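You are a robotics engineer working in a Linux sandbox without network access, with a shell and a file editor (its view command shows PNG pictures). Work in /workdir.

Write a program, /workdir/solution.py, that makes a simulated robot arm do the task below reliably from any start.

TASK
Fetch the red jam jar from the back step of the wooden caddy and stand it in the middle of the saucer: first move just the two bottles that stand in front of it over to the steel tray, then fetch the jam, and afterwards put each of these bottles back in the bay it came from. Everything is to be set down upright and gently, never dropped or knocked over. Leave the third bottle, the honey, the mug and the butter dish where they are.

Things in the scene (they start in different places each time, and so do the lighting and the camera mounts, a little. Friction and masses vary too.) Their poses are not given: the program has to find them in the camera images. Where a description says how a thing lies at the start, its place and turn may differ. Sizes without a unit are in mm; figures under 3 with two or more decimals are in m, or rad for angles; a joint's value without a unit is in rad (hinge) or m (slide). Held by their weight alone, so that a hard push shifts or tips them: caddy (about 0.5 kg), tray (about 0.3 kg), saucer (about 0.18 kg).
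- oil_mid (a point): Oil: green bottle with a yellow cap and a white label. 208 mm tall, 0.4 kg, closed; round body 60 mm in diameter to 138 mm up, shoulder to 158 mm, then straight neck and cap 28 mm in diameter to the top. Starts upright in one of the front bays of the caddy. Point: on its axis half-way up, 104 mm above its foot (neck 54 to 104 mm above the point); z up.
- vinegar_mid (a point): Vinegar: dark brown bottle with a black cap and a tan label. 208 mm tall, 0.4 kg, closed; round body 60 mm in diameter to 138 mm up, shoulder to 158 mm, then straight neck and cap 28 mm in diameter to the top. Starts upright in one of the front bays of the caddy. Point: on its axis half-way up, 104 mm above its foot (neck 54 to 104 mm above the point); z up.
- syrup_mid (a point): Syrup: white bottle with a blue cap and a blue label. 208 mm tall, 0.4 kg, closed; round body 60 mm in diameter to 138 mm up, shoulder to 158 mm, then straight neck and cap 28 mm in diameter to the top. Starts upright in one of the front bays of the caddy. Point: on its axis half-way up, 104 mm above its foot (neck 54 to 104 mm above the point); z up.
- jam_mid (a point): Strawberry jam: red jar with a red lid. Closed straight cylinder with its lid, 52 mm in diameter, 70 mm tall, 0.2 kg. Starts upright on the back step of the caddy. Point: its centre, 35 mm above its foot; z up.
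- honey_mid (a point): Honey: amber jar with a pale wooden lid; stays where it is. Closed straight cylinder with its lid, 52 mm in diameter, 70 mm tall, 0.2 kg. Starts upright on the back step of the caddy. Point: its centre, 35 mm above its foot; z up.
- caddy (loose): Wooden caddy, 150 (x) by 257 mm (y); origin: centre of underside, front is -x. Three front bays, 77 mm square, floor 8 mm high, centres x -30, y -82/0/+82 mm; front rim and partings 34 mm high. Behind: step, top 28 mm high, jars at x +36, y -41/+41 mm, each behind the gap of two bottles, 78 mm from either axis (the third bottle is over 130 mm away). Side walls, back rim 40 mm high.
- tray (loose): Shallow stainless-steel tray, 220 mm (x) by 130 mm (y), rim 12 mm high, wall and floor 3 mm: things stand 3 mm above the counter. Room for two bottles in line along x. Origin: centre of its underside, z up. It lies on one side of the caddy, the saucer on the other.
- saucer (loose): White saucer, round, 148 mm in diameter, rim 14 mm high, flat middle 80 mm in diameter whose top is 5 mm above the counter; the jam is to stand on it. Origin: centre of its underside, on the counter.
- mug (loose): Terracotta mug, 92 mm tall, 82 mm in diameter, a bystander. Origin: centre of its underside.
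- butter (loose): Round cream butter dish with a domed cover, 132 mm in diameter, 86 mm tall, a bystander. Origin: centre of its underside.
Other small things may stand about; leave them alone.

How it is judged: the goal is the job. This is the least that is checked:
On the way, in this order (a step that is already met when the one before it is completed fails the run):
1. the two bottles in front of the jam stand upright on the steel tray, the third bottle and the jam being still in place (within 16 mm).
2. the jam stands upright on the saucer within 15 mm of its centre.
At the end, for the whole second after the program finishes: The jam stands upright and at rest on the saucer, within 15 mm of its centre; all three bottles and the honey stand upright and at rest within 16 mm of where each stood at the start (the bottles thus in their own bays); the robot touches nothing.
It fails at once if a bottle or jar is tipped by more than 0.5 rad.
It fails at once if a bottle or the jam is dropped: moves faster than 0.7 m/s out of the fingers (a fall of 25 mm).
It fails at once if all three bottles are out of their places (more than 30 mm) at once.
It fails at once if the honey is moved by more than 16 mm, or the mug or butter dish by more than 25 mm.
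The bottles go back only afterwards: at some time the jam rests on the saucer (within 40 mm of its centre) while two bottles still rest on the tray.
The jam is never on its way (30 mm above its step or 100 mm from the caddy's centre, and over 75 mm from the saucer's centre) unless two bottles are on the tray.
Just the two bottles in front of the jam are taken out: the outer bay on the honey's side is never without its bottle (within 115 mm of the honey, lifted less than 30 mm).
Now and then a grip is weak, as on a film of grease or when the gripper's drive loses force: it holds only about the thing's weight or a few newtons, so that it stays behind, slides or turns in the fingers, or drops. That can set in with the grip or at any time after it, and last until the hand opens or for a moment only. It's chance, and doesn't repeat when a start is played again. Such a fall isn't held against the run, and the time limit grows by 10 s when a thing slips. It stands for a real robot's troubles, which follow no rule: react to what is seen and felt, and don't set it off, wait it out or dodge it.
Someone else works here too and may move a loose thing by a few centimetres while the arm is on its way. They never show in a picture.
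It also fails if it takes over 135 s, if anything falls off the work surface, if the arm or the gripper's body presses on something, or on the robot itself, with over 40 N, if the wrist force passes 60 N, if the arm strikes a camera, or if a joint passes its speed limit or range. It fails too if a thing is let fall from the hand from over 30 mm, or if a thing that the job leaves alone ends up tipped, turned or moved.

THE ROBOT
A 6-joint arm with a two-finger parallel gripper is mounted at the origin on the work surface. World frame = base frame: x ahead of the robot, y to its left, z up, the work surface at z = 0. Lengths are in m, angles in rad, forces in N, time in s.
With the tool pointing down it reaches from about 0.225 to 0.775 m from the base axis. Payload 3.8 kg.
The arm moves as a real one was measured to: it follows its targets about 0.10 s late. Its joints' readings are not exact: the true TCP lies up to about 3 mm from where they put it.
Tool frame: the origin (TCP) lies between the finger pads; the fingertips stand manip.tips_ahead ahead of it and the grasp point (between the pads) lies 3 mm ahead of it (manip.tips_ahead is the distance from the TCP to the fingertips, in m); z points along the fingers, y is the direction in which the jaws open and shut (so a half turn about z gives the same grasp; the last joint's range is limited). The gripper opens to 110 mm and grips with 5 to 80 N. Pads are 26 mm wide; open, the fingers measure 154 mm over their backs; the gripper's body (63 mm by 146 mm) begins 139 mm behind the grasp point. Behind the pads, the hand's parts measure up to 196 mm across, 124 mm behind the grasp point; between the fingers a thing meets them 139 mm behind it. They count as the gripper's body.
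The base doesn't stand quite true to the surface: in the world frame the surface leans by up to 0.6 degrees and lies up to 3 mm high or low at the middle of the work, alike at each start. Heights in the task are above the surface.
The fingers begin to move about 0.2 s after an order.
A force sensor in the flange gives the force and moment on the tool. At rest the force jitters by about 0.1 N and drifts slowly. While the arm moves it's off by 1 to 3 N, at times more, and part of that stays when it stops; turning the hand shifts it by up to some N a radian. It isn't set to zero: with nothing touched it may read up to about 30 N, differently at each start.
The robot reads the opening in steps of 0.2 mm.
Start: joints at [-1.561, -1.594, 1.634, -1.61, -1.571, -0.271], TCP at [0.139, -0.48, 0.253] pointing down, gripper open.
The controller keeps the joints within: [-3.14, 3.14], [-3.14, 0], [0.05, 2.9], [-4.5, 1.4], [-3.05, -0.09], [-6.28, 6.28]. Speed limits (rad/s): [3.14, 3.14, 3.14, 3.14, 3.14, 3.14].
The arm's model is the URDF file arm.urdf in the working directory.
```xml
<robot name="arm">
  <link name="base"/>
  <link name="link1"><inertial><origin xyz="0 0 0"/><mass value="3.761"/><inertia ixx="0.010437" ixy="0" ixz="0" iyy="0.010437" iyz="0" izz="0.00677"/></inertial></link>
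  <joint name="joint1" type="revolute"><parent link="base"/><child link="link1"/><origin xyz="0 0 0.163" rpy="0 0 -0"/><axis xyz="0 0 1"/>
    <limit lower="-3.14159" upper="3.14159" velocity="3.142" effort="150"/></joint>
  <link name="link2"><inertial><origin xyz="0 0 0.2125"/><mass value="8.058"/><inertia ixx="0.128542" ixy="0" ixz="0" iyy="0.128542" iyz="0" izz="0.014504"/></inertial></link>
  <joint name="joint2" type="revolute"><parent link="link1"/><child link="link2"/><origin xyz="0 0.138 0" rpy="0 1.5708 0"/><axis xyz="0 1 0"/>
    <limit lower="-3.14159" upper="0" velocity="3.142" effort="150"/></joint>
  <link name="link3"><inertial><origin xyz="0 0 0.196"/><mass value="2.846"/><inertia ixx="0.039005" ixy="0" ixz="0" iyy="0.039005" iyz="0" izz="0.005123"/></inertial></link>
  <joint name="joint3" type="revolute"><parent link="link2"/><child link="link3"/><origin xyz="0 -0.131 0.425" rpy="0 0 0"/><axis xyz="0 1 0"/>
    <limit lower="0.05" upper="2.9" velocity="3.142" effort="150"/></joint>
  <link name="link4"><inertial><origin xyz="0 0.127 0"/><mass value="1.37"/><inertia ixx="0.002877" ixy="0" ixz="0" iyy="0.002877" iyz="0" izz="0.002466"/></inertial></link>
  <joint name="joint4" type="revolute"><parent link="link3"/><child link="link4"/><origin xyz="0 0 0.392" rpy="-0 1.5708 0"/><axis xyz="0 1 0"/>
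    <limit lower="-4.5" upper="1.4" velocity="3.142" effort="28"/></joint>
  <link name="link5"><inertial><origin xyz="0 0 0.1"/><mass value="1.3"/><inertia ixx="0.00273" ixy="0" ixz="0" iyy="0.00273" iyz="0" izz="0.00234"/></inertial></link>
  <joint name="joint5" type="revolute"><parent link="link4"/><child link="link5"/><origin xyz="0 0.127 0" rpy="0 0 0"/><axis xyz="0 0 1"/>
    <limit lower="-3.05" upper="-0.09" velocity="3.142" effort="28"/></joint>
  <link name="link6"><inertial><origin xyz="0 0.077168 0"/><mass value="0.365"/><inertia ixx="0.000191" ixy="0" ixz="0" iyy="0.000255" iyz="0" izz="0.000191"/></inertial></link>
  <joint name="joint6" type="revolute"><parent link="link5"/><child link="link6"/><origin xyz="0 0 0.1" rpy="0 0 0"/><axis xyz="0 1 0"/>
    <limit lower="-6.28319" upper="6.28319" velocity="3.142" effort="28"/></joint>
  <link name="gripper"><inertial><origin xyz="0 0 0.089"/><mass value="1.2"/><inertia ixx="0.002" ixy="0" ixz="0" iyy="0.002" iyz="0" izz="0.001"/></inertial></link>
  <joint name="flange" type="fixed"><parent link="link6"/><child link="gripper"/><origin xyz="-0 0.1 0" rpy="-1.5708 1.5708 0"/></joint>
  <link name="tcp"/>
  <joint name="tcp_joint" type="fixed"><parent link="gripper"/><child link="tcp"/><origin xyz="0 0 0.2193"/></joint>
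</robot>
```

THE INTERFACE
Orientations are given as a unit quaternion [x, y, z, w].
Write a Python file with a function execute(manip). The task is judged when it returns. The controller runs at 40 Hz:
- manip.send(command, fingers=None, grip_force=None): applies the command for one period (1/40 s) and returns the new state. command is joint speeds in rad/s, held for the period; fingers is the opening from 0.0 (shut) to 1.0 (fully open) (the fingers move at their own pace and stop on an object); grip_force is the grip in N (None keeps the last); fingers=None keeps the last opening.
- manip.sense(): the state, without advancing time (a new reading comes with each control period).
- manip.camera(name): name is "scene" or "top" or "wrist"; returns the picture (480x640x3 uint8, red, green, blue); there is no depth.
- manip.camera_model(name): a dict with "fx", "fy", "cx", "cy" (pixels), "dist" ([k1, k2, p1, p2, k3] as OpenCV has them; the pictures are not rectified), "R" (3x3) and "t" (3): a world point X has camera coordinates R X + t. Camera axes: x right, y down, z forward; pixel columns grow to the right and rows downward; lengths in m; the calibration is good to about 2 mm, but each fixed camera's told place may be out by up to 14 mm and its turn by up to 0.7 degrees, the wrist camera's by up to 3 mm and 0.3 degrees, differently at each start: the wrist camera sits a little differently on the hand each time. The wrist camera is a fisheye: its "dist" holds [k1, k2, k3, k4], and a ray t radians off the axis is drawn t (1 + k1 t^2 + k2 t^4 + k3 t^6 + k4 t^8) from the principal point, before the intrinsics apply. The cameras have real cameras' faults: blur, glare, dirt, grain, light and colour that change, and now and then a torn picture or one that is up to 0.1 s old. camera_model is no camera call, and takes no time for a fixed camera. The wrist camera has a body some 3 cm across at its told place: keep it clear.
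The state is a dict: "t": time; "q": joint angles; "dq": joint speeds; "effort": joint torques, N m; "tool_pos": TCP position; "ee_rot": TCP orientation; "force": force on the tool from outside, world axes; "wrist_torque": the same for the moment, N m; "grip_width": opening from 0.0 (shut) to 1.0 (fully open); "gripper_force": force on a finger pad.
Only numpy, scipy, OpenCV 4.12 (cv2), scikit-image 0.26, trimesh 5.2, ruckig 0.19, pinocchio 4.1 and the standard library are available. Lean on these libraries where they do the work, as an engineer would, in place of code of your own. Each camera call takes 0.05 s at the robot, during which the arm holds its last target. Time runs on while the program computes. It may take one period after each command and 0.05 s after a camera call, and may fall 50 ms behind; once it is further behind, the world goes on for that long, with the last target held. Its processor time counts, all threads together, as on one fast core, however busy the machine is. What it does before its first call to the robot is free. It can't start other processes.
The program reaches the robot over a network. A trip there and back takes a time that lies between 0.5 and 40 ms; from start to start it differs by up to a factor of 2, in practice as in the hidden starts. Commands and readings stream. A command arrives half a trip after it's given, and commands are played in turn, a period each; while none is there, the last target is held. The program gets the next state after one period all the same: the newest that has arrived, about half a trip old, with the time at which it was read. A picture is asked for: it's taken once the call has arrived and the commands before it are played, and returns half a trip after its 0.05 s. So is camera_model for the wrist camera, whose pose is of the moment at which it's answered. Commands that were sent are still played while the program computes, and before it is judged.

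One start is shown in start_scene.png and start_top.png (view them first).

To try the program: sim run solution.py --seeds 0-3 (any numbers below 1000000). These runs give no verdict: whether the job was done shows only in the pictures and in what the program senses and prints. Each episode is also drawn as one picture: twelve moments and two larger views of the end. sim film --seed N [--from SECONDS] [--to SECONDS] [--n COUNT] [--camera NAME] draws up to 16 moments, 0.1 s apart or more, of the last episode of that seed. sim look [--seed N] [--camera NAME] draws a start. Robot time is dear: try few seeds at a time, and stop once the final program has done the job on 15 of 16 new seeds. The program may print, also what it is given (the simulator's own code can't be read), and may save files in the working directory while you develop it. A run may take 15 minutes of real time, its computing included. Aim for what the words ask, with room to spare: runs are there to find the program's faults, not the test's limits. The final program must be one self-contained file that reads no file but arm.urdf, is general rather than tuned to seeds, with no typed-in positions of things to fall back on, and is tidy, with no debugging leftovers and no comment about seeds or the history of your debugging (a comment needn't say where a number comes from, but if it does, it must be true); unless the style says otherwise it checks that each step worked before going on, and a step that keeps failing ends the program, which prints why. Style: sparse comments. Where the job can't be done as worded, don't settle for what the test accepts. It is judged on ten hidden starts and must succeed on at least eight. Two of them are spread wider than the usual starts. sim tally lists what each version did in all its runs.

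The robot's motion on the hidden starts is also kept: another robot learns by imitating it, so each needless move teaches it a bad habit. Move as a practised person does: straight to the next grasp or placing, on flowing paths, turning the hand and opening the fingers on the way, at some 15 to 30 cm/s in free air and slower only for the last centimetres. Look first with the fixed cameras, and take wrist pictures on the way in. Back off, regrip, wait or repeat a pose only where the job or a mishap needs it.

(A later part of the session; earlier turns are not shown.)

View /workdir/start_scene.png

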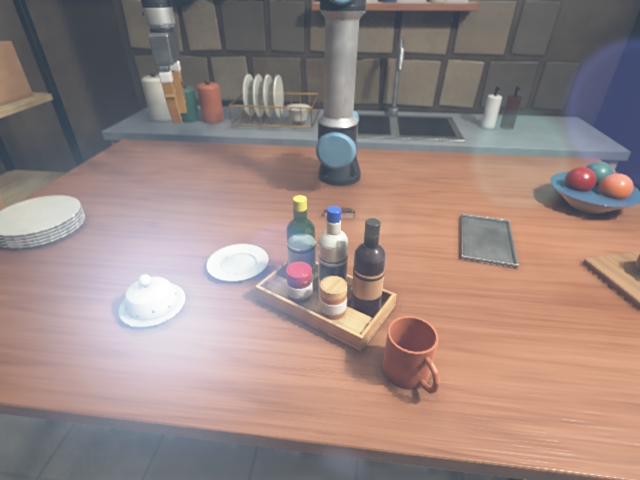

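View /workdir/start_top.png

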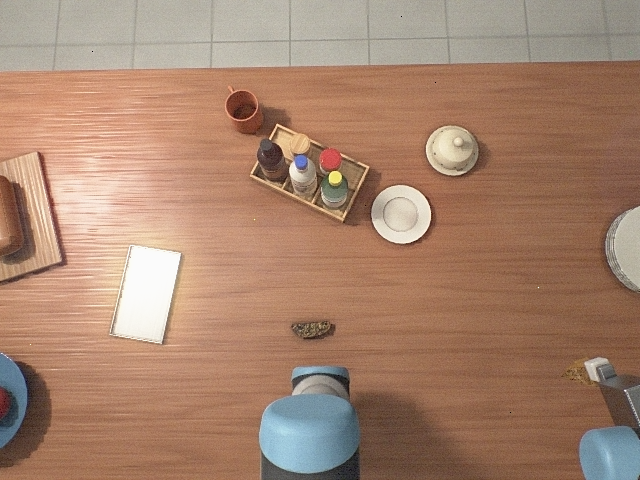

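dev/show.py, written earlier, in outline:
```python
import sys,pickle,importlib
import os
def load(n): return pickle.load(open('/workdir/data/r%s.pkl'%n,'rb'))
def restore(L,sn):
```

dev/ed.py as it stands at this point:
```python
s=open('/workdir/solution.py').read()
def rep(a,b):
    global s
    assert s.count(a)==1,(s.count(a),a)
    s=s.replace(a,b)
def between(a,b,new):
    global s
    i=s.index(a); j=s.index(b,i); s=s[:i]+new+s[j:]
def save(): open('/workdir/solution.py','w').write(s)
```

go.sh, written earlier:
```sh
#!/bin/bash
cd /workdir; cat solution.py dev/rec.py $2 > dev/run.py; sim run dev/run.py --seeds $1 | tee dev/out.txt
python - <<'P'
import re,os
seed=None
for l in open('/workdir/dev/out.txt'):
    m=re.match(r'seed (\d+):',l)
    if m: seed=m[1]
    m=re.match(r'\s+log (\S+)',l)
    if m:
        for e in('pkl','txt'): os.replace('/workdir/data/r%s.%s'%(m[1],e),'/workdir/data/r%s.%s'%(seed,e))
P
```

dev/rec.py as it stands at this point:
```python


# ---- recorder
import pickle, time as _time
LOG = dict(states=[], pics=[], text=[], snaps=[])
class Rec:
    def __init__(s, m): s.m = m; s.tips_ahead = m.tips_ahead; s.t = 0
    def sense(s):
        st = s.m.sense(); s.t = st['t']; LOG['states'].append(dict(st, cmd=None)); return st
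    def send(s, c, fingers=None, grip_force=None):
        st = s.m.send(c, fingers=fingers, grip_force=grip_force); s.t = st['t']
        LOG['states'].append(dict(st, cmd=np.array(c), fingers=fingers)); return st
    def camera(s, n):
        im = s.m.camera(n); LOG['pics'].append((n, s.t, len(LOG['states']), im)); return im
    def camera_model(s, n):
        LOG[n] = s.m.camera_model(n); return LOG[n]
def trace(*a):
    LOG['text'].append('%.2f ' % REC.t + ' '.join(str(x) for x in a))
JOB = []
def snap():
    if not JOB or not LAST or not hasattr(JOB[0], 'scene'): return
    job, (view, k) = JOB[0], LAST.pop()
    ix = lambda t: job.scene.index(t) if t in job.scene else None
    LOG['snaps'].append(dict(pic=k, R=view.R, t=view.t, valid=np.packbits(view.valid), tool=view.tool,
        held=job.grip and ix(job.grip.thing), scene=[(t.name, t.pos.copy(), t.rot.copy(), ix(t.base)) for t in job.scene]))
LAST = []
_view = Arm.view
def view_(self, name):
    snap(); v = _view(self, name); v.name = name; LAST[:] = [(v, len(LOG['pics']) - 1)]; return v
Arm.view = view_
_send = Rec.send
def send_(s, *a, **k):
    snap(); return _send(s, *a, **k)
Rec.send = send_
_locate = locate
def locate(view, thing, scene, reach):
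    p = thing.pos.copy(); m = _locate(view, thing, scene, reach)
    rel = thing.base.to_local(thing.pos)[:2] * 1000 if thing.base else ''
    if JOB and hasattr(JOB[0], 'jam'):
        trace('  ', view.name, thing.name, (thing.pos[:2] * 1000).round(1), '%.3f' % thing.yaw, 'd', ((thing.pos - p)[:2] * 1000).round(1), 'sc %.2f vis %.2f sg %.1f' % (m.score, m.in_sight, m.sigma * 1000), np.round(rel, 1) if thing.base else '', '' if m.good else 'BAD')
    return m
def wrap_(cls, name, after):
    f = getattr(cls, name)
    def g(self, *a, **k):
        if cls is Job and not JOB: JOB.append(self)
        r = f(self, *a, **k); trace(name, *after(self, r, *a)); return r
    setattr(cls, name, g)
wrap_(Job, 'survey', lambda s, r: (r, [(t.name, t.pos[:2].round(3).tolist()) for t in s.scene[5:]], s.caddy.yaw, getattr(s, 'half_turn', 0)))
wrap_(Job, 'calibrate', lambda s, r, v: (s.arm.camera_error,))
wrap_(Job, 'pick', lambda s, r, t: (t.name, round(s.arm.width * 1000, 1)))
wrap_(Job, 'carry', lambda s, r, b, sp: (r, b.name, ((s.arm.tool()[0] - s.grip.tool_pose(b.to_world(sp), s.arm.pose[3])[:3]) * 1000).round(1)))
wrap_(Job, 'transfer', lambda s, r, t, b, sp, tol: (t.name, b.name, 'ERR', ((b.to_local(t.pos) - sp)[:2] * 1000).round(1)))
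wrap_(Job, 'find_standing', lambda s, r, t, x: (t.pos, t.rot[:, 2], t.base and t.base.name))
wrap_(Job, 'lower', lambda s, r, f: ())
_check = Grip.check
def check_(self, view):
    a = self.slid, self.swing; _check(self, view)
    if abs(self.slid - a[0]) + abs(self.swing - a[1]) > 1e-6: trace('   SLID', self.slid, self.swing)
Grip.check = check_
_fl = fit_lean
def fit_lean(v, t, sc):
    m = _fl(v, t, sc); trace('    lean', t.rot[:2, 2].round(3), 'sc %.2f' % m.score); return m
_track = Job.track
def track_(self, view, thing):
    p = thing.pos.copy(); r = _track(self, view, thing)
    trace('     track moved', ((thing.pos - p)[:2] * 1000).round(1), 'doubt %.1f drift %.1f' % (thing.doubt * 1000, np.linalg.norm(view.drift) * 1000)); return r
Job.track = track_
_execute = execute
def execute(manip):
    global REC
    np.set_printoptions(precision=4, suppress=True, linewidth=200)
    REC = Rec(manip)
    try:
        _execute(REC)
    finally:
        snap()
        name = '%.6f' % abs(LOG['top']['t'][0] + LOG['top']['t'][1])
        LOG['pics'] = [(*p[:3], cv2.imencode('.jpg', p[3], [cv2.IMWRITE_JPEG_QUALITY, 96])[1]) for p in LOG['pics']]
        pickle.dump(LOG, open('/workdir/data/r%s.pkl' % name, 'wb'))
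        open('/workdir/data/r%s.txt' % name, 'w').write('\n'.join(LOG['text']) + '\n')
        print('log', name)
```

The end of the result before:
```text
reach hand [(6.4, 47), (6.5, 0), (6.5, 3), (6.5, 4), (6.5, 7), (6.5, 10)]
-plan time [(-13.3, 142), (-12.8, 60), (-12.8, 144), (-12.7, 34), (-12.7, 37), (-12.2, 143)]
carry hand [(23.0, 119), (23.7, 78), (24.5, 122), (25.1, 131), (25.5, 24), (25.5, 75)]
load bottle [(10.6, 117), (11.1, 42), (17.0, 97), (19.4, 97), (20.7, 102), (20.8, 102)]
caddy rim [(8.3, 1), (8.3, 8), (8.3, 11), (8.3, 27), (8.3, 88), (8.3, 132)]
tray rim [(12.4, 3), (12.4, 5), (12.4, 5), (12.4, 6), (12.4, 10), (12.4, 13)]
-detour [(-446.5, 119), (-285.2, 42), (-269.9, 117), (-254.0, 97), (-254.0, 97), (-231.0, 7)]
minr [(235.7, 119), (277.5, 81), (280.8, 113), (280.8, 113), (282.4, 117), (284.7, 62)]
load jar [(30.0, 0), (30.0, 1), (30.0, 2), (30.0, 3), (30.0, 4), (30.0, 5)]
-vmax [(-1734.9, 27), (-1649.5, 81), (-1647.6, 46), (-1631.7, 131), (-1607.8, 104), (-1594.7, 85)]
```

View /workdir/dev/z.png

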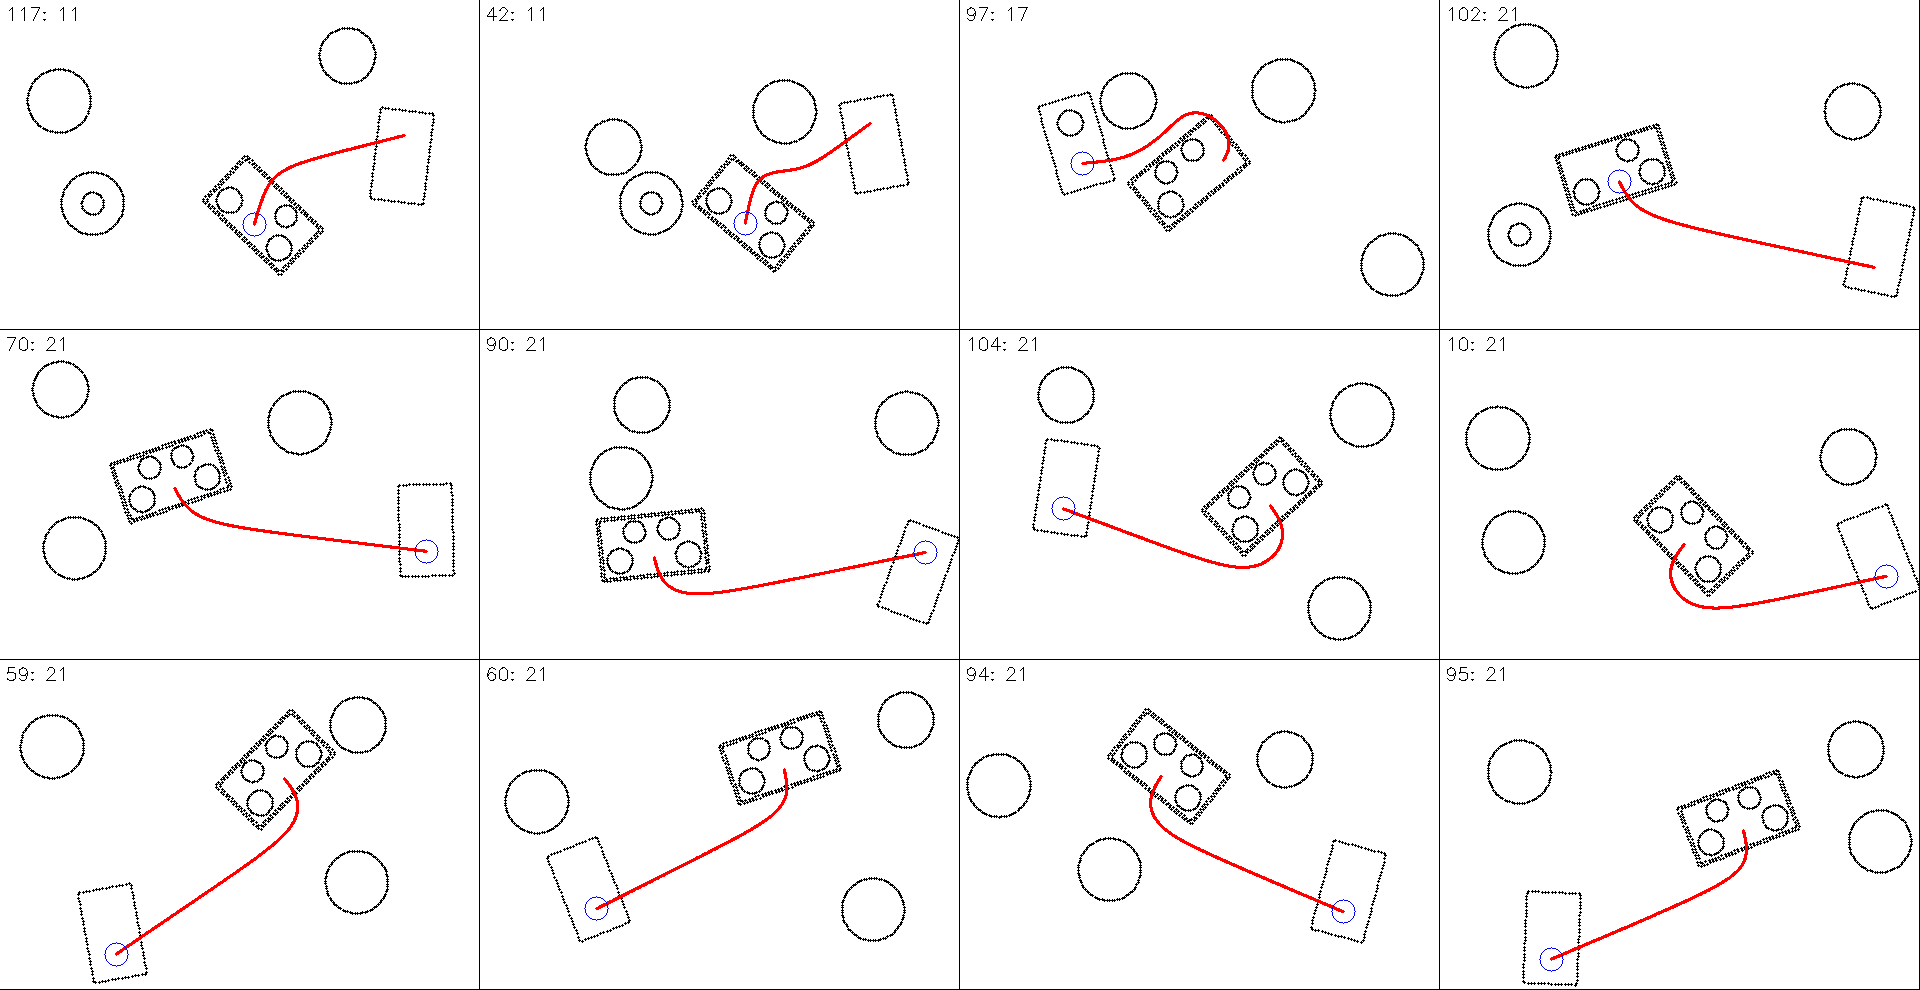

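```bash
cd /workdir; cat > dev/t6.py <<'E'
from show import *
for n in (2,3,4,5,6,7,8,9,10,11,15):
    L=load(n)
    for sn in L['snaps']:
        if L['pics'][sn['pic']][0]=='scene' and 3<L['pics'][sn['pic']][1]<6.5:
            v,sc,img,t=restore(L,sn); v.raw,v.field=edge_field(v.lab,v.valid); v.soft=cv2.GaussianBlur(v.field,(7,7),1.3)
            p,y=sc[5].pos.copy(),sc[5].yaw; locate(v,sc[5],sc,.03); v.displace(p-sc[5].pos); place_group(sc[5],sc,p,y); o=[]
            for b in sc[:3]:
                p=b.pos.copy(); m=locate(v,b,sc,.033); o.append('%.2f/%.2f/sg%.1f/d%.1f'%(m.score,m.in_sight,m.sigma*1e3,np.linalg.norm(b.pos-p)*1e3))
            print(n,o)
E
python dev/t6.py; sed -n '/^# -* the job/,$p' solution.py
```

```text
2 ['0.54/0.76/sg5.7/d12.9', '0.52/0.52/sg6.1/d0.0', '0.71/1.00/sg4.5/d5.9']
3 ['0.69/1.00/sg4.9/d3.1', '0.62/0.56/sg6.4/d0.0', '0.57/1.00/sg5.4/d4.8']
4 ['0.67/0.56/sg8.7/d0.0', '0.61/1.00/sg5.9/d10.2', '0.72/1.00/sg5.3/d8.8']
5 ['0.47/1.00/sg5.7/d4.0', '0.40/1.00/sg5.6/d4.0', '0.46/0.66/sg4.5/d40.7']
6 ['0.65/1.00/sg5.3/d2.9', '0.55/0.59/sg7.0/d0.0', '0.62/1.00/sg4.4/d6.1']
7 ['0.61/1.00/sg6.6/d0.0', '0.63/0.52/sg8.9/d0.0', '0.67/1.00/sg6.5/d0.0']
8 ['0.64/1.00/sg5.9/d4.4', '0.57/0.63/sg7.1/d0.0', '0.54/1.00/sg6.0/d7.7']
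9 ['0.65/0.56/sg6.4/d0.0', '0.68/1.00/sg5.4/d2.2', '0.66/1.00/sg5.5/d1.9']
9 ['0.66/0.67/sg5.2/d3.1', '0.68/1.00/sg5.3/d1.4', '0.67/1.00/sg5.4/d1.8']
10 ['0.60/1.00/sg5.2/d1.0', '0.66/0.58/sg5.0/d6.2', '0.71/1.00/sg4.7/d4.3']
11 ['0.52/0.51/sg8.2/d0.0', '0.64/1.00/sg5.3/d1.5', '0.65/1.00/sg5.0/d3.5']
15 ['0.58/1.00/sg5.9/d10.9', '0.51/0.60/sg6.7/d0.0', '0.70/1.00/sg5.7/d5.3']
# ---------------------------------------------------------------- the job

GRASP_DEPTH = 0.023    # TCP below a thing's top
FINGER_GAP = 0.032     # opening beyond a thing's width
# A carried foot clears the caddy's walls, and is elsewhere so low that a slipping thing lands within the fingers.
OVER_CADDY, OVER_COUNTER = 0.056, 0.027
FREE_SPEED, CARRY_SPEEDS, TOUCH_SPEED = 0.29, (0.22, 0.16), 0.017
LIGHTER_FORCE, TOUCH_FORCE, BUMP_FORCE = 2.2, 4.0, 11.0
SLOW_ZONE, OVERTRAVEL = 0.007, 0.010
TRAY_PLACES = 0.050
TRIES = 5


def grasp_point(thing):
    return thing.to_world(UP * (thing.shape.height - GRASP_DEPTH))


class Grip:
    """How a thing sits in the fingers: its grasp point in the tool frame, and its swing about the jaws' axis."""

    def __init__(self, thing, view, jaw_middle):
        """`view` is a wrist picture taken right after closing, while the thing's height is still known."""
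        self.thing, self.slid = thing, 0.0
        self.lifted = self.troubled = False
        pos, rot = view.tool
        self.read(pos, rot)
        self.point[1] = jaw_middle
        self.pose_thing(pos, rot)
        axes = np.c_[rot.T[:2], np.zeros((2, 3))]
        if align(view, [thing], [thing], thing.pos, axes, [grid((0.004, 0.001), (0.005, 0.001))], [0.003, 0.003]).good:
            self.read(pos, rot)
        self.pose_thing(pos, rot)
        local, normals = np.hsplit(thing.shape.surface, 2)
        points = thing.to_world(local)
        shown = (((thing.to_local(view.eye) - local) * normals).sum(1) > 0) & view.sees(view.project(points))
        shown &= ~thing.hides(points, view.eye)
        self.marks = local[shown] - UP * (thing.shape.height - GRASP_DEPTH)
        self.looks = self.pattern(view.colours(points[shown]))[0]

    @staticmethod
    def pattern(colours):
        values = ((colours - colours.mean(1, keepdims=True)) * (1, 2, 2)).reshape(len(colours), -1)
        return values / (np.linalg.norm(values, axis=1, keepdims=True) + 1e-6)

    def read(self, pos, rot):
        down = -rot.T @ self.thing.rot[:, 2]
        self.point, self.swing = rot.T @ (grasp_point(self.thing) - pos), np.arctan2(down[0], down[2])

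    def pose_thing(self, pos, rot):
        thing = self.thing
        thing.rot = rot @ tool_down(0.0, -self.swing).T
        thing.pos = pos + rot @ self.point - thing.rot[:, 2] * (thing.shape.height - GRASP_DEPTH)

    def tool_pose(self, foot, yaw):
        """The tool pose that stands the thing upright at `foot`."""
        above = foot + UP * (self.thing.shape.height - GRASP_DEPTH)
        return np.r_[above - tool_down(yaw, -self.swing) @ self.point, yaw, -self.swing]

    def check(self, view):
        """Take in a slide, if that explains the thing's looks clearly better than none."""
        pos, rot = view.tool
        slides = np.arange(-20, 23) * 0.002
        points = self.marks @ tool_down(0.0, -self.swing) + self.point + np.outer(slides, UP)[:, None]
        cost = 1 - self.pattern(view.colours(pos + points @ rot.T)) @ self.looks
        best = np.where(self.slid + slides > -0.012, cost, np.inf).argmin()
        if abs(slides[best]) > 0.003 and cost[best] < 0.7 * cost[20] - 0.01:
            self.point[2] += slides[best]
            self.slid += slides[best]
        self.pose_thing(pos, rot)


class Job:
    def __init__(self, manip):
        self.arm = Arm(manip)
        self.tips = manip.tips_ahead
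        self.grip = None
        self.calibrated = False
        self.jaw_middle = 0.0  # where the wrist camera sees it, along the tool's y
        for _ in range(3):
            missing = self.survey()
            if not missing:
                return
        raise Failure(f"the fixed cameras do not show the {missing}")

    # -------- seeing

    def survey(self):
        """Find everything with the fixed cameras; returns the name of what is missing, if anything."""
        errors = self.arm.camera_error
        views = {name: self.arm.view(name) for name in errors}
        self.caddy, self.tray, self.saucer = Thing("caddy", CADDY), Thing("tray", TRAY), Thing("saucer", SAUCER)
        self.bottles = [Thing("bottle", BOTTLE, bay, self.caddy) for bay in BAYS]
        jars = [Thing("jar", JAR, place, self.caddy) for place in STEP_PLACES]
        self.scene = self.bottles + jars
        bystanders = Thing("butter", BUTTER), Thing("mug", MUG)
        x, y = np.meshgrid(AREA_X, AREA_Y, indexing="ij")
        free = (np.hypot(x, y) > 0.22) & (np.hypot(x, y) < 0.94)
        for thing in (self.caddy, self.tray, self.saucer, *bystanders):
            offsets = search_counter(views.values(), thing, self.scene + [thing], free)
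            if offsets is None:
                if thing in bystanders:
                    continue
                return thing.name
            self.scene.append(thing)
            free &= np.hypot(x - thing.pos[0], y - thing.pos[1]) > 0.11
            if thing is self.caddy:
                for name, offset in zip(views, offsets):
                    errors[name] += offset
                    views[name].displace(-offset)
        lid = circle(0.015, JAR.height)[:, :3]
        redness = [sum(np.median(view.colours(jar.to_world(lid))[..., 1]) for view in views.values()) for jar in jars]
        if np.ptp(redness) < 12:
            return "jam"
        side = int(np.argmax(redness))
        self.jam = jars[side]
        self.jam.name = "jam"
        self.blocking = sorted((side, side + 1), key=lambda i: np.linalg.norm(self.bottles[i].pos - self.tray.pos))
        far = -np.copysign(TRAY_PLACES, self.tray.to_local(self.caddy.pos)[0])
        self.tray_places = {self.bottles[i]: [x, 0, TRAY_FLOOR] for i, x in zip(self.blocking, (far, -far))}
        # Jaws across the row of bottles; the wrist camera on the honey's side, where it sees most of the caddy.
        self.half_turn = 0.0 if side else np.pi
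        return None

    def calibrate(self, wrist_view):
        """Tie the fixed cameras, and what only they have seen, to the caddy as the wrist camera sees it."""
        for thing in group_of(self.caddy, self.scene)[1:]:
            locate(wrist_view, thing, self.scene, 0.009)
        pos, yaw = self.caddy.pos.copy(), self.caddy.yaw
        self.calibrated = locate(self.arm.view("scene"), self.caddy, self.scene, 0.035).good
        error = self.caddy.pos - pos
        place_group(self.caddy, self.scene, pos, yaw)
        for offset in self.arm.camera_error.values():
            offset += error
        for thing in self.scene:
            if thing.shape in (TRAY, SAUCER, MUG, BUTTER) and np.isinf(thing.doubt):
                thing.pos = thing.pos - error

    def track(self, view, thing):
        """Update a caddy, tray or saucer. A shift that a stale picture or a fixed camera's error would explain
        is put down to the view, not to the thing."""
        pos, yaw = thing.pos.copy(), thing.yaw
        if not locate(view, thing, self.scene, 0.065).good:
            return False
        shift, drift = thing.pos - pos, np.r_[view.drift, 0]
        doubt = np.linalg.norm(drift) if view.fisheye else np.inf
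        if not view.fisheye:
            error = shift * (np.linalg.norm(shift) < (0.008 if thing is self.caddy else 0.018))
        elif doubt > max(thing.doubt, 0.002):
            error = np.clip(shift @ drift / doubt ** 2, 0, 1) * drift
            if np.linalg.norm(shift - error) < 0.003 + 0.2 * doubt:
                error = shift
        else:
            error = np.zeros(3)
        if np.array_equal(error, shift):
            place_group(thing, self.scene, pos, yaw)
        else:
            place_group(thing, self.scene, thing.pos - error, thing.yaw)
            thing.doubt = doubt
        view.displace(-error)
        return True

    def look(self, camera, base, thing=None):
        """One picture of a base and of a thing on it. Tells whether the one that matters was found."""
        view = self.arm.view(camera)
        if self.grip:
            self.grip.pose_thing(*view.tool)
            if view.fisheye:
                self.grip.check(view)
        found = base is None or self.track(view, base)
        if thing is None or not (found or view.fisheye):
            return found
        pos, rot = thing.pos.copy(), thing.rot.copy()
        match = locate(view, thing, self.scene, 0.033)
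        if thing.rot[2, 2] < 0.999 and view.fisheye:
            match = fit_lean(view, thing, self.scene)
        if match.good and (match.in_sight > 0.6 or np.linalg.norm(thing.pos - pos) < 0.005):
            return True
        thing.pos, thing.rot = pos, rot
        return False

    def see(self, base, thing=None):
        """Look until they are found; tells whether that took one picture only."""
        for count, camera in enumerate(("wrist", "wrist", "top", "scene") * 2):
            if self.look(camera, base, thing):
                return count == 0
        raise Failure(f"no camera shows the {(thing or base).name} any more")

    def behind_fingers(self, base):
        pos, rot = self.arm.tool()
        return self.grip is not None and (base.pos - pos) @ rot[:, 0] > 0.075

    def lies_over(self, base, points, margin=0.0):
        local = np.abs(base.to_local(points)[..., :2])
        if base is self.saucer:
            return np.linalg.norm(local, axis=-1) < 0.074 + margin
        return np.linalg.norm(np.maximum(local - base.shape.boxes[0][1][:2], 0), axis=-1) <= margin

    def support_under(self, thing):
        """What lies under a thing's foot, and how high."""
        if self.lies_over(self.caddy, thing.pos):
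            return self.caddy, BAYS[0, 2] if self.caddy.to_local(thing.pos)[0] < -0.01 else STEP_PLACES[0, 2]
        for base, floor in ((self.tray, TRAY_FLOOR), (self.saucer, SAUCER_FLOOR)):
            if self.lies_over(base, thing.pos):
                return base, floor
        return None, 0.0

    def over_bare_counter(self, margin):
        self.grip.pose_thing(*self.arm.tool())
        thing = self.grip.thing
        return not any(self.lies_over(base, thing.pos, KEEP_OFF[thing.shape] + margin)
                       for base in (self.caddy, self.tray, self.saucer))

    # -------- moving

    def approach(self, path, gate, base, thing, goal, stop):
        """Run a path whose end follows `goal()` as the target comes into view. It is aimed for good before
        index `gate`, where the hand or its load gets between things. Returns what `stop()` says, if anything."""
        aim, by = goal(), gate - 20
        early = gate - 125 if base and gate > 175 else np.inf
        looks = [gate - 17, gate - 7, gate - 1] if gate > 17 else []
        while path.left > 0:
            self.arm.step(path.advance())
            if reason := stop():
                self.arm.halt()
                return reason
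            if early <= path.at < gate - 35 and not self.behind_fingers(base):
                self.look("wrist", base)
                early = np.inf
            elif looks and path.at >= looks[0]:
                looks.pop(0)
                if not self.see(base, thing):
                    path.speed = 0.0
                if base is None or base.doubt <= min(LEEWAY[base.shape], 0.010):
                    looks = []
                by = looks[0] - 2 if looks else gate
            if not np.allclose(goal(), aim):
                path.bend(goal() - aim, by)
                aim = goal()
        return None

    def plan_reach(self, thing, end):
        """Straight across to above `end`, over whatever stands on the way, and down. Returns points and gate."""
        start = self.arm.pose[:3]
        if np.linalg.norm((end - start)[:2]) < 0.02 and start[2] < end[2] + GRASP_DEPTH + self.tips:
            return straight(start, end), 0
        route = np.linspace(start[:2], end[:2], 40)
        s, floor = arc_length(route), np.zeros(len(route))
        for other in self.scene:
            for radius, _, top in other.shape.cylinders:
                near = np.linalg.norm(route - other.pos[:2], axis=1) < radius + 0.085
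                floor[near] = np.maximum(floor[near], other.pos[2] + top + self.tips + 0.035)
        gate_z = end[2] + GRASP_DEPTH + self.tips + 0.008
        floor[0], floor[-1] = max(floor[0], start[2]), max(floor[-1], gate_z + 0.055)
        points = flight(route, [(0, start[2]), *upper_hull(np.c_[s, floor]), (s[-1], end[2])], 0.035, 0.04)
        return points, np.flatnonzero(points[:, 2] > gate_z)[-1]

    def plan_carry(self, thing, base, end):
        """Up, low across and round whatever stands on the way, and down. Returns points and gate."""
        start = self.arm.pose[:3]
        route = np.linspace(start[:2], end[:2], 10)
        if np.linalg.norm((end - start)[:2]) > 0.04:
            others = [other for other in self.scene if other.shape.cylinders and other is not thing]
            centres = np.array([other.pos[:2] for other in others])
            # The jam is held so low that the fingers, and beside a bottle the hand, need more room than it does.
            touching = np.array([KEEP_OFF[other.shape] + (KEEP_OFF[BOTTLE] if thing.shape is BOTTLE else
                                 0.066 if other.shape is BOTTLE else 0.04) for other in others])
            route = route_around(start[:2], end[:2], centres, touching + 0.035)
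            gaps = np.linalg.norm(route[:, None] - centres, axis=2) - touching
            if np.any(gaps.min(0) < np.minimum(gaps[[0, -1]].min(0) - 0.005, 0)):
                raise Failure(f"there is no clear way to the {base.name}")
        s = arc_length(route)
        near = s[self.lies_over(self.caddy, np.c_[route, 0 * s], KEEP_OFF[thing.shape] + 0.025)]
        knots, heights = np.array([0.0]), [OVER_COUNTER]
        if len(near):
            knots = np.array([near[0] - 0.1, near[0], near[-1], near[-1] + 0.1])
            heights = [OVER_COUNTER, OVER_CADDY, OVER_CADDY, OVER_COUNTER]
        stops = np.r_[0, np.unique(knots[(knots > 0.03) & (knots < s[-1] - 0.03)]), s[-1]]
        foot_to_tcp = self.grip.tool_pose(np.zeros(3), 0.0)[2]
        levels = np.interp(stops, knots, heights) + foot_to_tcp
        levels[0] = max(levels[0], start[2] + 0.003)
        points = flight(route, [(0, start[2]), *zip(stops, levels), (s[-1], end[2] - OVERTRAVEL)], 0.015, 0.012)
        rim = 0.042 if base is self.caddy else 0.015
        return points, np.flatnonzero(points[:, 2] > rim + foot_to_tcp)[-1]

    def pick(self, thing):
        arm, width = self.arm, thing.shape.grip_width
        angles = np.array([self.caddy.yaw + self.half_turn, 0.0])

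        def goal():
            return np.r_[grasp_point(thing) - self.jaw_middle * tool_down(*angles)[:, 1], angles]

        def stop():
            if path.left < 8:
                arm.opening = 0.0
            elif path.at > min(70, gate - 30):
                arm.opening = width + FINGER_GAP
            return np.linalg.norm(arm.jolt()) > BUMP_FORCE

        points, gate = self.plan_reach(thing, goal()[:3])
        index = np.arange(len(points))
        turning = ease(index / (0.8 * gate or index[-1]))[:, None]
        path = Path(points, arm.pose[3:] + turning * (angles - arm.pose[3:]),
                    np.where(index > gate - 25, 0.12, FREE_SPEED))
        if self.approach(path, gate, thing.base, thing, goal, stop):
            arm.opening = width + FINGER_GAP
            arm.move(path.poses[max(int(path.at) - 45, 0), :3], 0.1)
            self.see(thing.base, thing)
            raise Mishap("the hand bumped into something")
        arm.opening = 0.0
        self.look("wrist", thing.base, thing)
        missed = np.linalg.norm((goal() - arm.pose)[:2]) > 0.010
        if not missed:
            arm.wait(1.0, lambda: arm.firm)
            missed = abs(arm.width - width) > 0.007
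        if missed or not arm.firm:
            self.open_hand(thing)
            if missed:
                arm.move(arm.pose[:3] + 0.06 * UP, 0.15)
            self.see(thing.base, thing)
            raise Mishap("it was not between the fingers" if missed else "the fingers did not close firmly")
        view = arm.view("wrist")
        base, thing.base = thing.base, None
        self.grip = Grip(thing, view, self.jaw_middle)
        self.jaw_middle = np.clip((self.jaw_middle + self.grip.point[1]) / 2, -0.005, 0.005)
        if base and self.track(view, base) and base is self.caddy and not self.calibrated:
            self.calibrate(view)

    def felt(self, touching):
        jolt = self.arm.jolt()
        if self.arm.width < self.grip.thing.shape.grip_width - 0.009:
            return "lost"
        if touching and jolt[2] > TOUCH_FORCE:
            return "touch"
        return "bump" if np.linalg.norm(jolt) > BUMP_FORCE else None

    def carry(self, base, spot):
        """Take the held thing to `spot` on `base` until something is felt, or it is seen to slide."""
        arm, grip, start = self.arm, self.grip, self.arm.pose.copy()

        def goal():
            return grip.tool_pose(base.to_world(spot), start[3])

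        def slides():
            before = grip.slid
            self.look("wrist", None)
            return grip.slid - before > 0.005

        def stop():
            if event := self.felt(path.at > slow + 1):
                return event
            if not grip.lifted:
                grip.lifted = path.at > 22
                return "stayed" if grip.lifted and (slides() or not arm.firm) else None
            if base is self.caddy and grip.slid > 0.008 and path.at < gate:
                return "slack"
            if path.at > gate - (0 if base is self.caddy else 30):
                return None
            if grip.troubled:
                return "slack" if self.over_bare_counter(0.03) else None
            return "slack" if not arm.firm or (arm.jolt(3)[2] > LIGHTER_FORCE and slides()) else None

        points, gate = self.plan_carry(grip.thing, base, goal()[:3])
        index = np.arange(len(points))
        slow = len(points) - (SLOW_ZONE + OVERTRAVEL) / SPACING
        foot_height = points[:, 2] - grip.tool_pose(np.zeros(3), 0.0)[2]
        cruise = np.interp(foot_height, (OVER_COUNTER, OVER_CADDY), CARRY_SPEEDS)
        path = Path(points, start[3:] + ease(index / gate)[:, None] * (goal()[3:] - start[3:]),
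                    np.select([index > slow, index > gate - 12], [TOUCH_SPEED, 0.08], cruise))
        return self.approach(path, gate, base, None, goal, stop)

    def lower(self, foot):
        """Feel the way down until the held thing touches, or must be standing however far it has slid."""
        arm = self.arm
        end = self.grip.tool_pose(foot, arm.pose[3])[:3]
        arm.move(np.r_[end[:2], arm.pose[2]], 0.08)
        end[2] = min(end[2] - max(self.grip.slid, 0) - SLOW_ZONE, arm.pose[2] - SPACING)
        path = Path(straight(arm.pose[:3], end), arm.pose[3:], 1.5 * TOUCH_SPEED)
        while path.left > 0 and not self.felt(True):
            arm.step(path.advance())
        arm.halt()

    def open_hand(self, thing):
        arm = self.arm
        arm.opening = thing.shape.grip_width + FINGER_GAP
        if not arm.wait(1.5, lambda: arm.width > arm.opening - 0.012):
            raise Failure("the fingers do not open")

    def release(self):
        if self.felt(False) == "lost":
            return self.recover_lost()
        thing, troubled = self.grip.thing, self.grip.troubled or self.grip.slid or abs(self.grip.swing) > 0.03
        self.grip.pose_thing(*self.arm.tool())
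        self.grip, thing.rot = None, np.eye(3)
        thing.base, thing.pos[2] = self.support_under(thing)
        self.open_hand(thing)
        if troubled:
            self.find_standing(thing, 0.035)
        else:
            self.see(thing.base, thing)

    def find_standing(self, thing, reach):
        """After a slip: watch a thing until it has stopped rocking, upright or propped on a rim."""
        last = np.full(3, np.inf)
        for _ in range(14):
            view = self.arm.view("wrist")
            thing.rot = np.eye(3)
            for radius in (reach, 0.012):
                thing.base, thing.pos[2] = self.support_under(thing)
                score = locate(view, thing, self.scene, radius).score
            upright = thing.pos.copy()
            leaning = fit_lean(view, thing, self.scene).score
            if leaning < max(score + 0.12, 0.5) or thing.rot[2, 2] < np.cos(0.45):
                thing.pos, thing.rot, leaning = upright, np.eye(3), 0.0
            if max(score, leaning) > 0.45 and np.linalg.norm(grasp_point(thing) - last) < 0.0015:
                return
            last = grasp_point(thing)
            self.arm.wait(0.1)
        raise Failure(f"the {thing.name} slipped and is no longer standing")

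    def recover_lost(self):
        arm, thing = self.arm, self.grip.thing
        self.grip.pose_thing(*arm.tool(ago=0.1))
        self.grip, arm.opening = None, STROKE
        arm.move(arm.pose[:3] + 0.04 * UP, 0.15)
        self.find_standing(thing, 0.08)

    def place(self, base, spot):
        arm, grip, thing = self.arm, self.grip, self.grip.thing
        origin = thing.pos.copy()

        def gap():
            grip.pose_thing(*arm.tool())
            return thing.pos - base.to_world(spot)

        for _ in range(TRIES):
            event = self.carry(base, spot)
            if event != "touch":
                arm.wait(0.15)
            if self.felt(False) == "lost":
                self.recover_lost()
                raise Mishap("it slipped out of the fingers")
            if event == "slack":
                self.look("wrist", None)
                grip.troubled = True
                if self.over_bare_counter(0.005):
                    origin = thing.pos * (1, 1, 0)
                elif base is self.caddy:
                    self.regrip_on_tray()
                else:
                    continue
            if event in ("stayed", "slack"):
                self.lower(origin)
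                self.release()
                raise Mishap("it slid in the fingers")
            self.see(base)
            down = event == "touch" and abs(gap()[2]) < SLOW_ZONE + 0.002
            if np.linalg.norm(gap()[:2]) > LEEWAY[base.shape] and not (down and base is self.caddy):
                continue
            if not down:
                self.lower(base.to_world(spot))
            if base is self.caddy and gap()[2] > 0.012:
                self.regrip_on_tray()
            return self.release()
        raise Failure(f"the {thing.name} does not come down on the {base.name}")

    def regrip_on_tray(self):
        """A bottle that may hang askew is not let go in a bay."""
        self.place(self.tray, self.tray_places[self.grip.thing])
        raise Mishap("it did not hang true, so it is taken afresh from the tray")

    def transfer(self, thing, base, spot, tolerance):
        for _ in range(TRIES):
            try:
                self.pick(thing)
                self.place(base, spot)
            except Mishap as mishap:
                print(f"Moving the {thing.name} to the {base.name}: {mishap}.")
            if thing.rot[2, 2] > 0.999 and np.linalg.norm(thing.pos - base.to_world(spot)) < tolerance:
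                return
        raise Failure(f"the {thing.name} is not on the {base.name} after {TRIES} tries")

    def run(self):
        for bay in self.blocking:
            self.transfer(self.bottles[bay], self.tray, self.tray_places[self.bottles[bay]], 0.024)
        self.transfer(self.jam, self.saucer, [0, 0, SAUCER_FLOOR], 0.011)
        for bay in reversed(self.blocking):
            self.transfer(self.bottles[bay], self.caddy, BAYS[bay], 0.010)
        self.arm.move(self.arm.pose[:3] + 0.08 * UP, 0.2)


def execute(manip):
    cv2.setNumThreads(1)
    cv2.cvtColor(np.zeros((2, 2, 3), np.uint8), cv2.COLOR_RGB2LAB)  # builds its tables before the clock runs
    try:
        Job(manip).run()
        print("Done: the jam is on the saucer and the bottles are back in their bays.")
    except Failure as reason:
        print(f"Stopped: {reason}.")
```

```bash
cd /workdir/dev; python - <<'E'
from ed import *
between("        pos, rot = thing.pos.copy(), thing.rot.copy()\n        match","    def see(",'''        pos, rot = thing.pos.copy(), thing.rot.copy()
        if view.fisheye:
            match = locate(view, thing, self.scene, 0.033)
            if thing.rot[2, 2] < 0.999:
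                match = fit_lean(view, thing, self.scene)
            if match.good and (match.in_sight > 0.6 or np.linalg.norm(thing.pos - pos) < 0.005):
                return True
            confirmed = False
        else:
            match = locate(view, thing, self.scene, 0.006)
            confirmed = match.score > 0.42 and match.in_sight > 0.4
        thing.pos, thing.rot = pos, rot
        return confirmed

''')
rep('''"""One picture of a base and of a thing on it. Tells whether the one that matters was found."""''','''"""One picture of a base and of a thing on it. Tells whether the one that matters was found.
        The fixed cameras are too far off to do more than confirm a bottle or jar."""''')
rep("def find_standing(self, thing, reach):","def find_standing(self, thing, reach, score_needed):")
rep("max(score, leaning) > 0.45","max(score, leaning) > score_needed")
rep("self.find_standing(thing, 0.035)","self.find_standing(thing, 0.035, 0.37)")
rep("self.find_standing(thing, 0.08)","self.find_standing(thing, 0.08, 0.45)")
rep('''        slides = np.arange(-20, 23) * 0.002
''','''        slides = np.arange(-22, 23) * 0.002
''')
rep("0.7 * cost[20]","0.7 * cost[len(cost) // 2]")
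rep('''        thing, troubled = self.grip.thing, self.grip.troubled or self.grip.slid or abs(self.grip.swing) > 0.03
        self.grip.pose_thing(*self.arm.tool())
''','''        grip, thing = self.grip, self.grip.thing
        grip.pose_thing(*self.arm.tool())
''')
rep("        if troubled:\n","        if grip.troubled or grip.slid > 0.005 or abs(grip.swing) > 0.03:\n")
rep('''        if self.felt(False) == "lost":
            return self.recover_lost()
        grip,''','''        if self.felt(False) == "lost":
            self.recover_lost()
        grip,''')
rep('''        self.find_standing(thing, 0.08, 0.45)
''','''        self.find_standing(thing, 0.08, 0.45)
        raise Mishap("it slipped out of the fingers")
''')
rep('''                self.recover_lost()
                raise Mishap("it slipped out of the fingers")
''','''                self.recover_lost()
''')
save()
r=open('rec.py').read().replace("lambda s, r, t, x:","lambda s, r, t, x, y:")
open('rec.py','w').write(r)
E
cd ..; sed "s/PLAN_/{1:('from',0,14),4:('to',.17,8),6:('from',.05,3),8:('to',.2,4)}/" dev/inj.py > dev/inj1.py; dev/go.sh 16 dev/inj1.py | grep -v -E "log|printed"; grep -E "INJ|SLID|carry|lower|find_st|ERR|pick" data/r16.txt
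```

```text
seed 16: ran (53.78 s, 1.48 s of it while the program computed)
  peaks (forces smoothed over 0.04 s; joint_speed as a share of its limit): {'wrist_N': 14.35, 'joint_speed': 0.25}; upsets: ['tray was moved 20 mm at 9.2 s']
    Moving the bottle to the tray: it slid in the fingers.
    Moving the jam to the saucer: it slid in the fingers.
    Moving the bottle to the caddy: it did not hang true, so it is taken afresh from the tray.
    Moving the bottle to the caddy: it did not hang true, so it is taken afresh from the tray.
    Done: the jam is on the saucer and the bottles are back in their bays.
seed 16 drawn, picture: /workdir/pics/film_50_16.png
1 run
6.03 pick bottle 25.5
6.03 INJECT from 0 14
6.35 carry stayed tray [ 280.7 -127.4   23.9]
6.72 lower
7.93 pick bottle 25.5
10.97 carry touch tray [-0.1 -0.  -1.4]
11.44 transfer bottle tray ERR [-0.8 -6.4]
14.61 pick bottle 25.5
17.54 carry touch tray [-0.   0.  -1.5]
18.02 transfer bottle tray ERR [-0.7 -2.3]
21.03 pick jam 49.5
23.43 INJECT to 0.17 8
23.68 carry slack saucer [-24.8 135.8  21.9]
23.88    SLID 0.044 -2.6799867620195027e-06
24.03 lower
24.61 find_standing [ 0.5408 -0.1785  0.    ] [0. 0. 1.] None
25.52 pick jam 49.5
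27.21 carry touch saucer [-0.  -0.   0.4]
27.68 transfer jam saucer ERR [-0.7  0.4]
31.68 pick bottle 25.5
32.17 INJECT from 0.05 3
32.42 carry slack caddy [-138.1  146.4   38.4]
32.62    SLID 0.044 -1.1742136670013769e-05
32.80 carry bump tray [ 37.9 -42.4   2. ]
34.77 carry touch tray [-0.1 -0.  -8.6]
35.41 find_standing [0.46   0.2533 0.003 ] [0. 0. 1.] tray
36.38 pick bottle 25.5
39.22 carry touch caddy [-0.1 -0.1  1.3]
39.68 transfer bottle caddy ERR [-1.   2.2]
42.83 pick bottle 25.5
43.57 INJECT to 0.2 4
43.82 carry slack caddy [-155.8   72.3   31.1]
44.02    SLID 0.044 -2.902390847449549e-06
46.17 carry None tray [-0.2 -0.1 -9.3]
46.85 lower
47.42 find_standing [0.365  0.2667 0.003 ] [0. 0. 1.] tray
48.32 pick bottle 25.5
51.20 carry touch caddy [-0.1 -0.   1. ]
51.67 transfer bottle caddy ERR [1.4 1.3]
```

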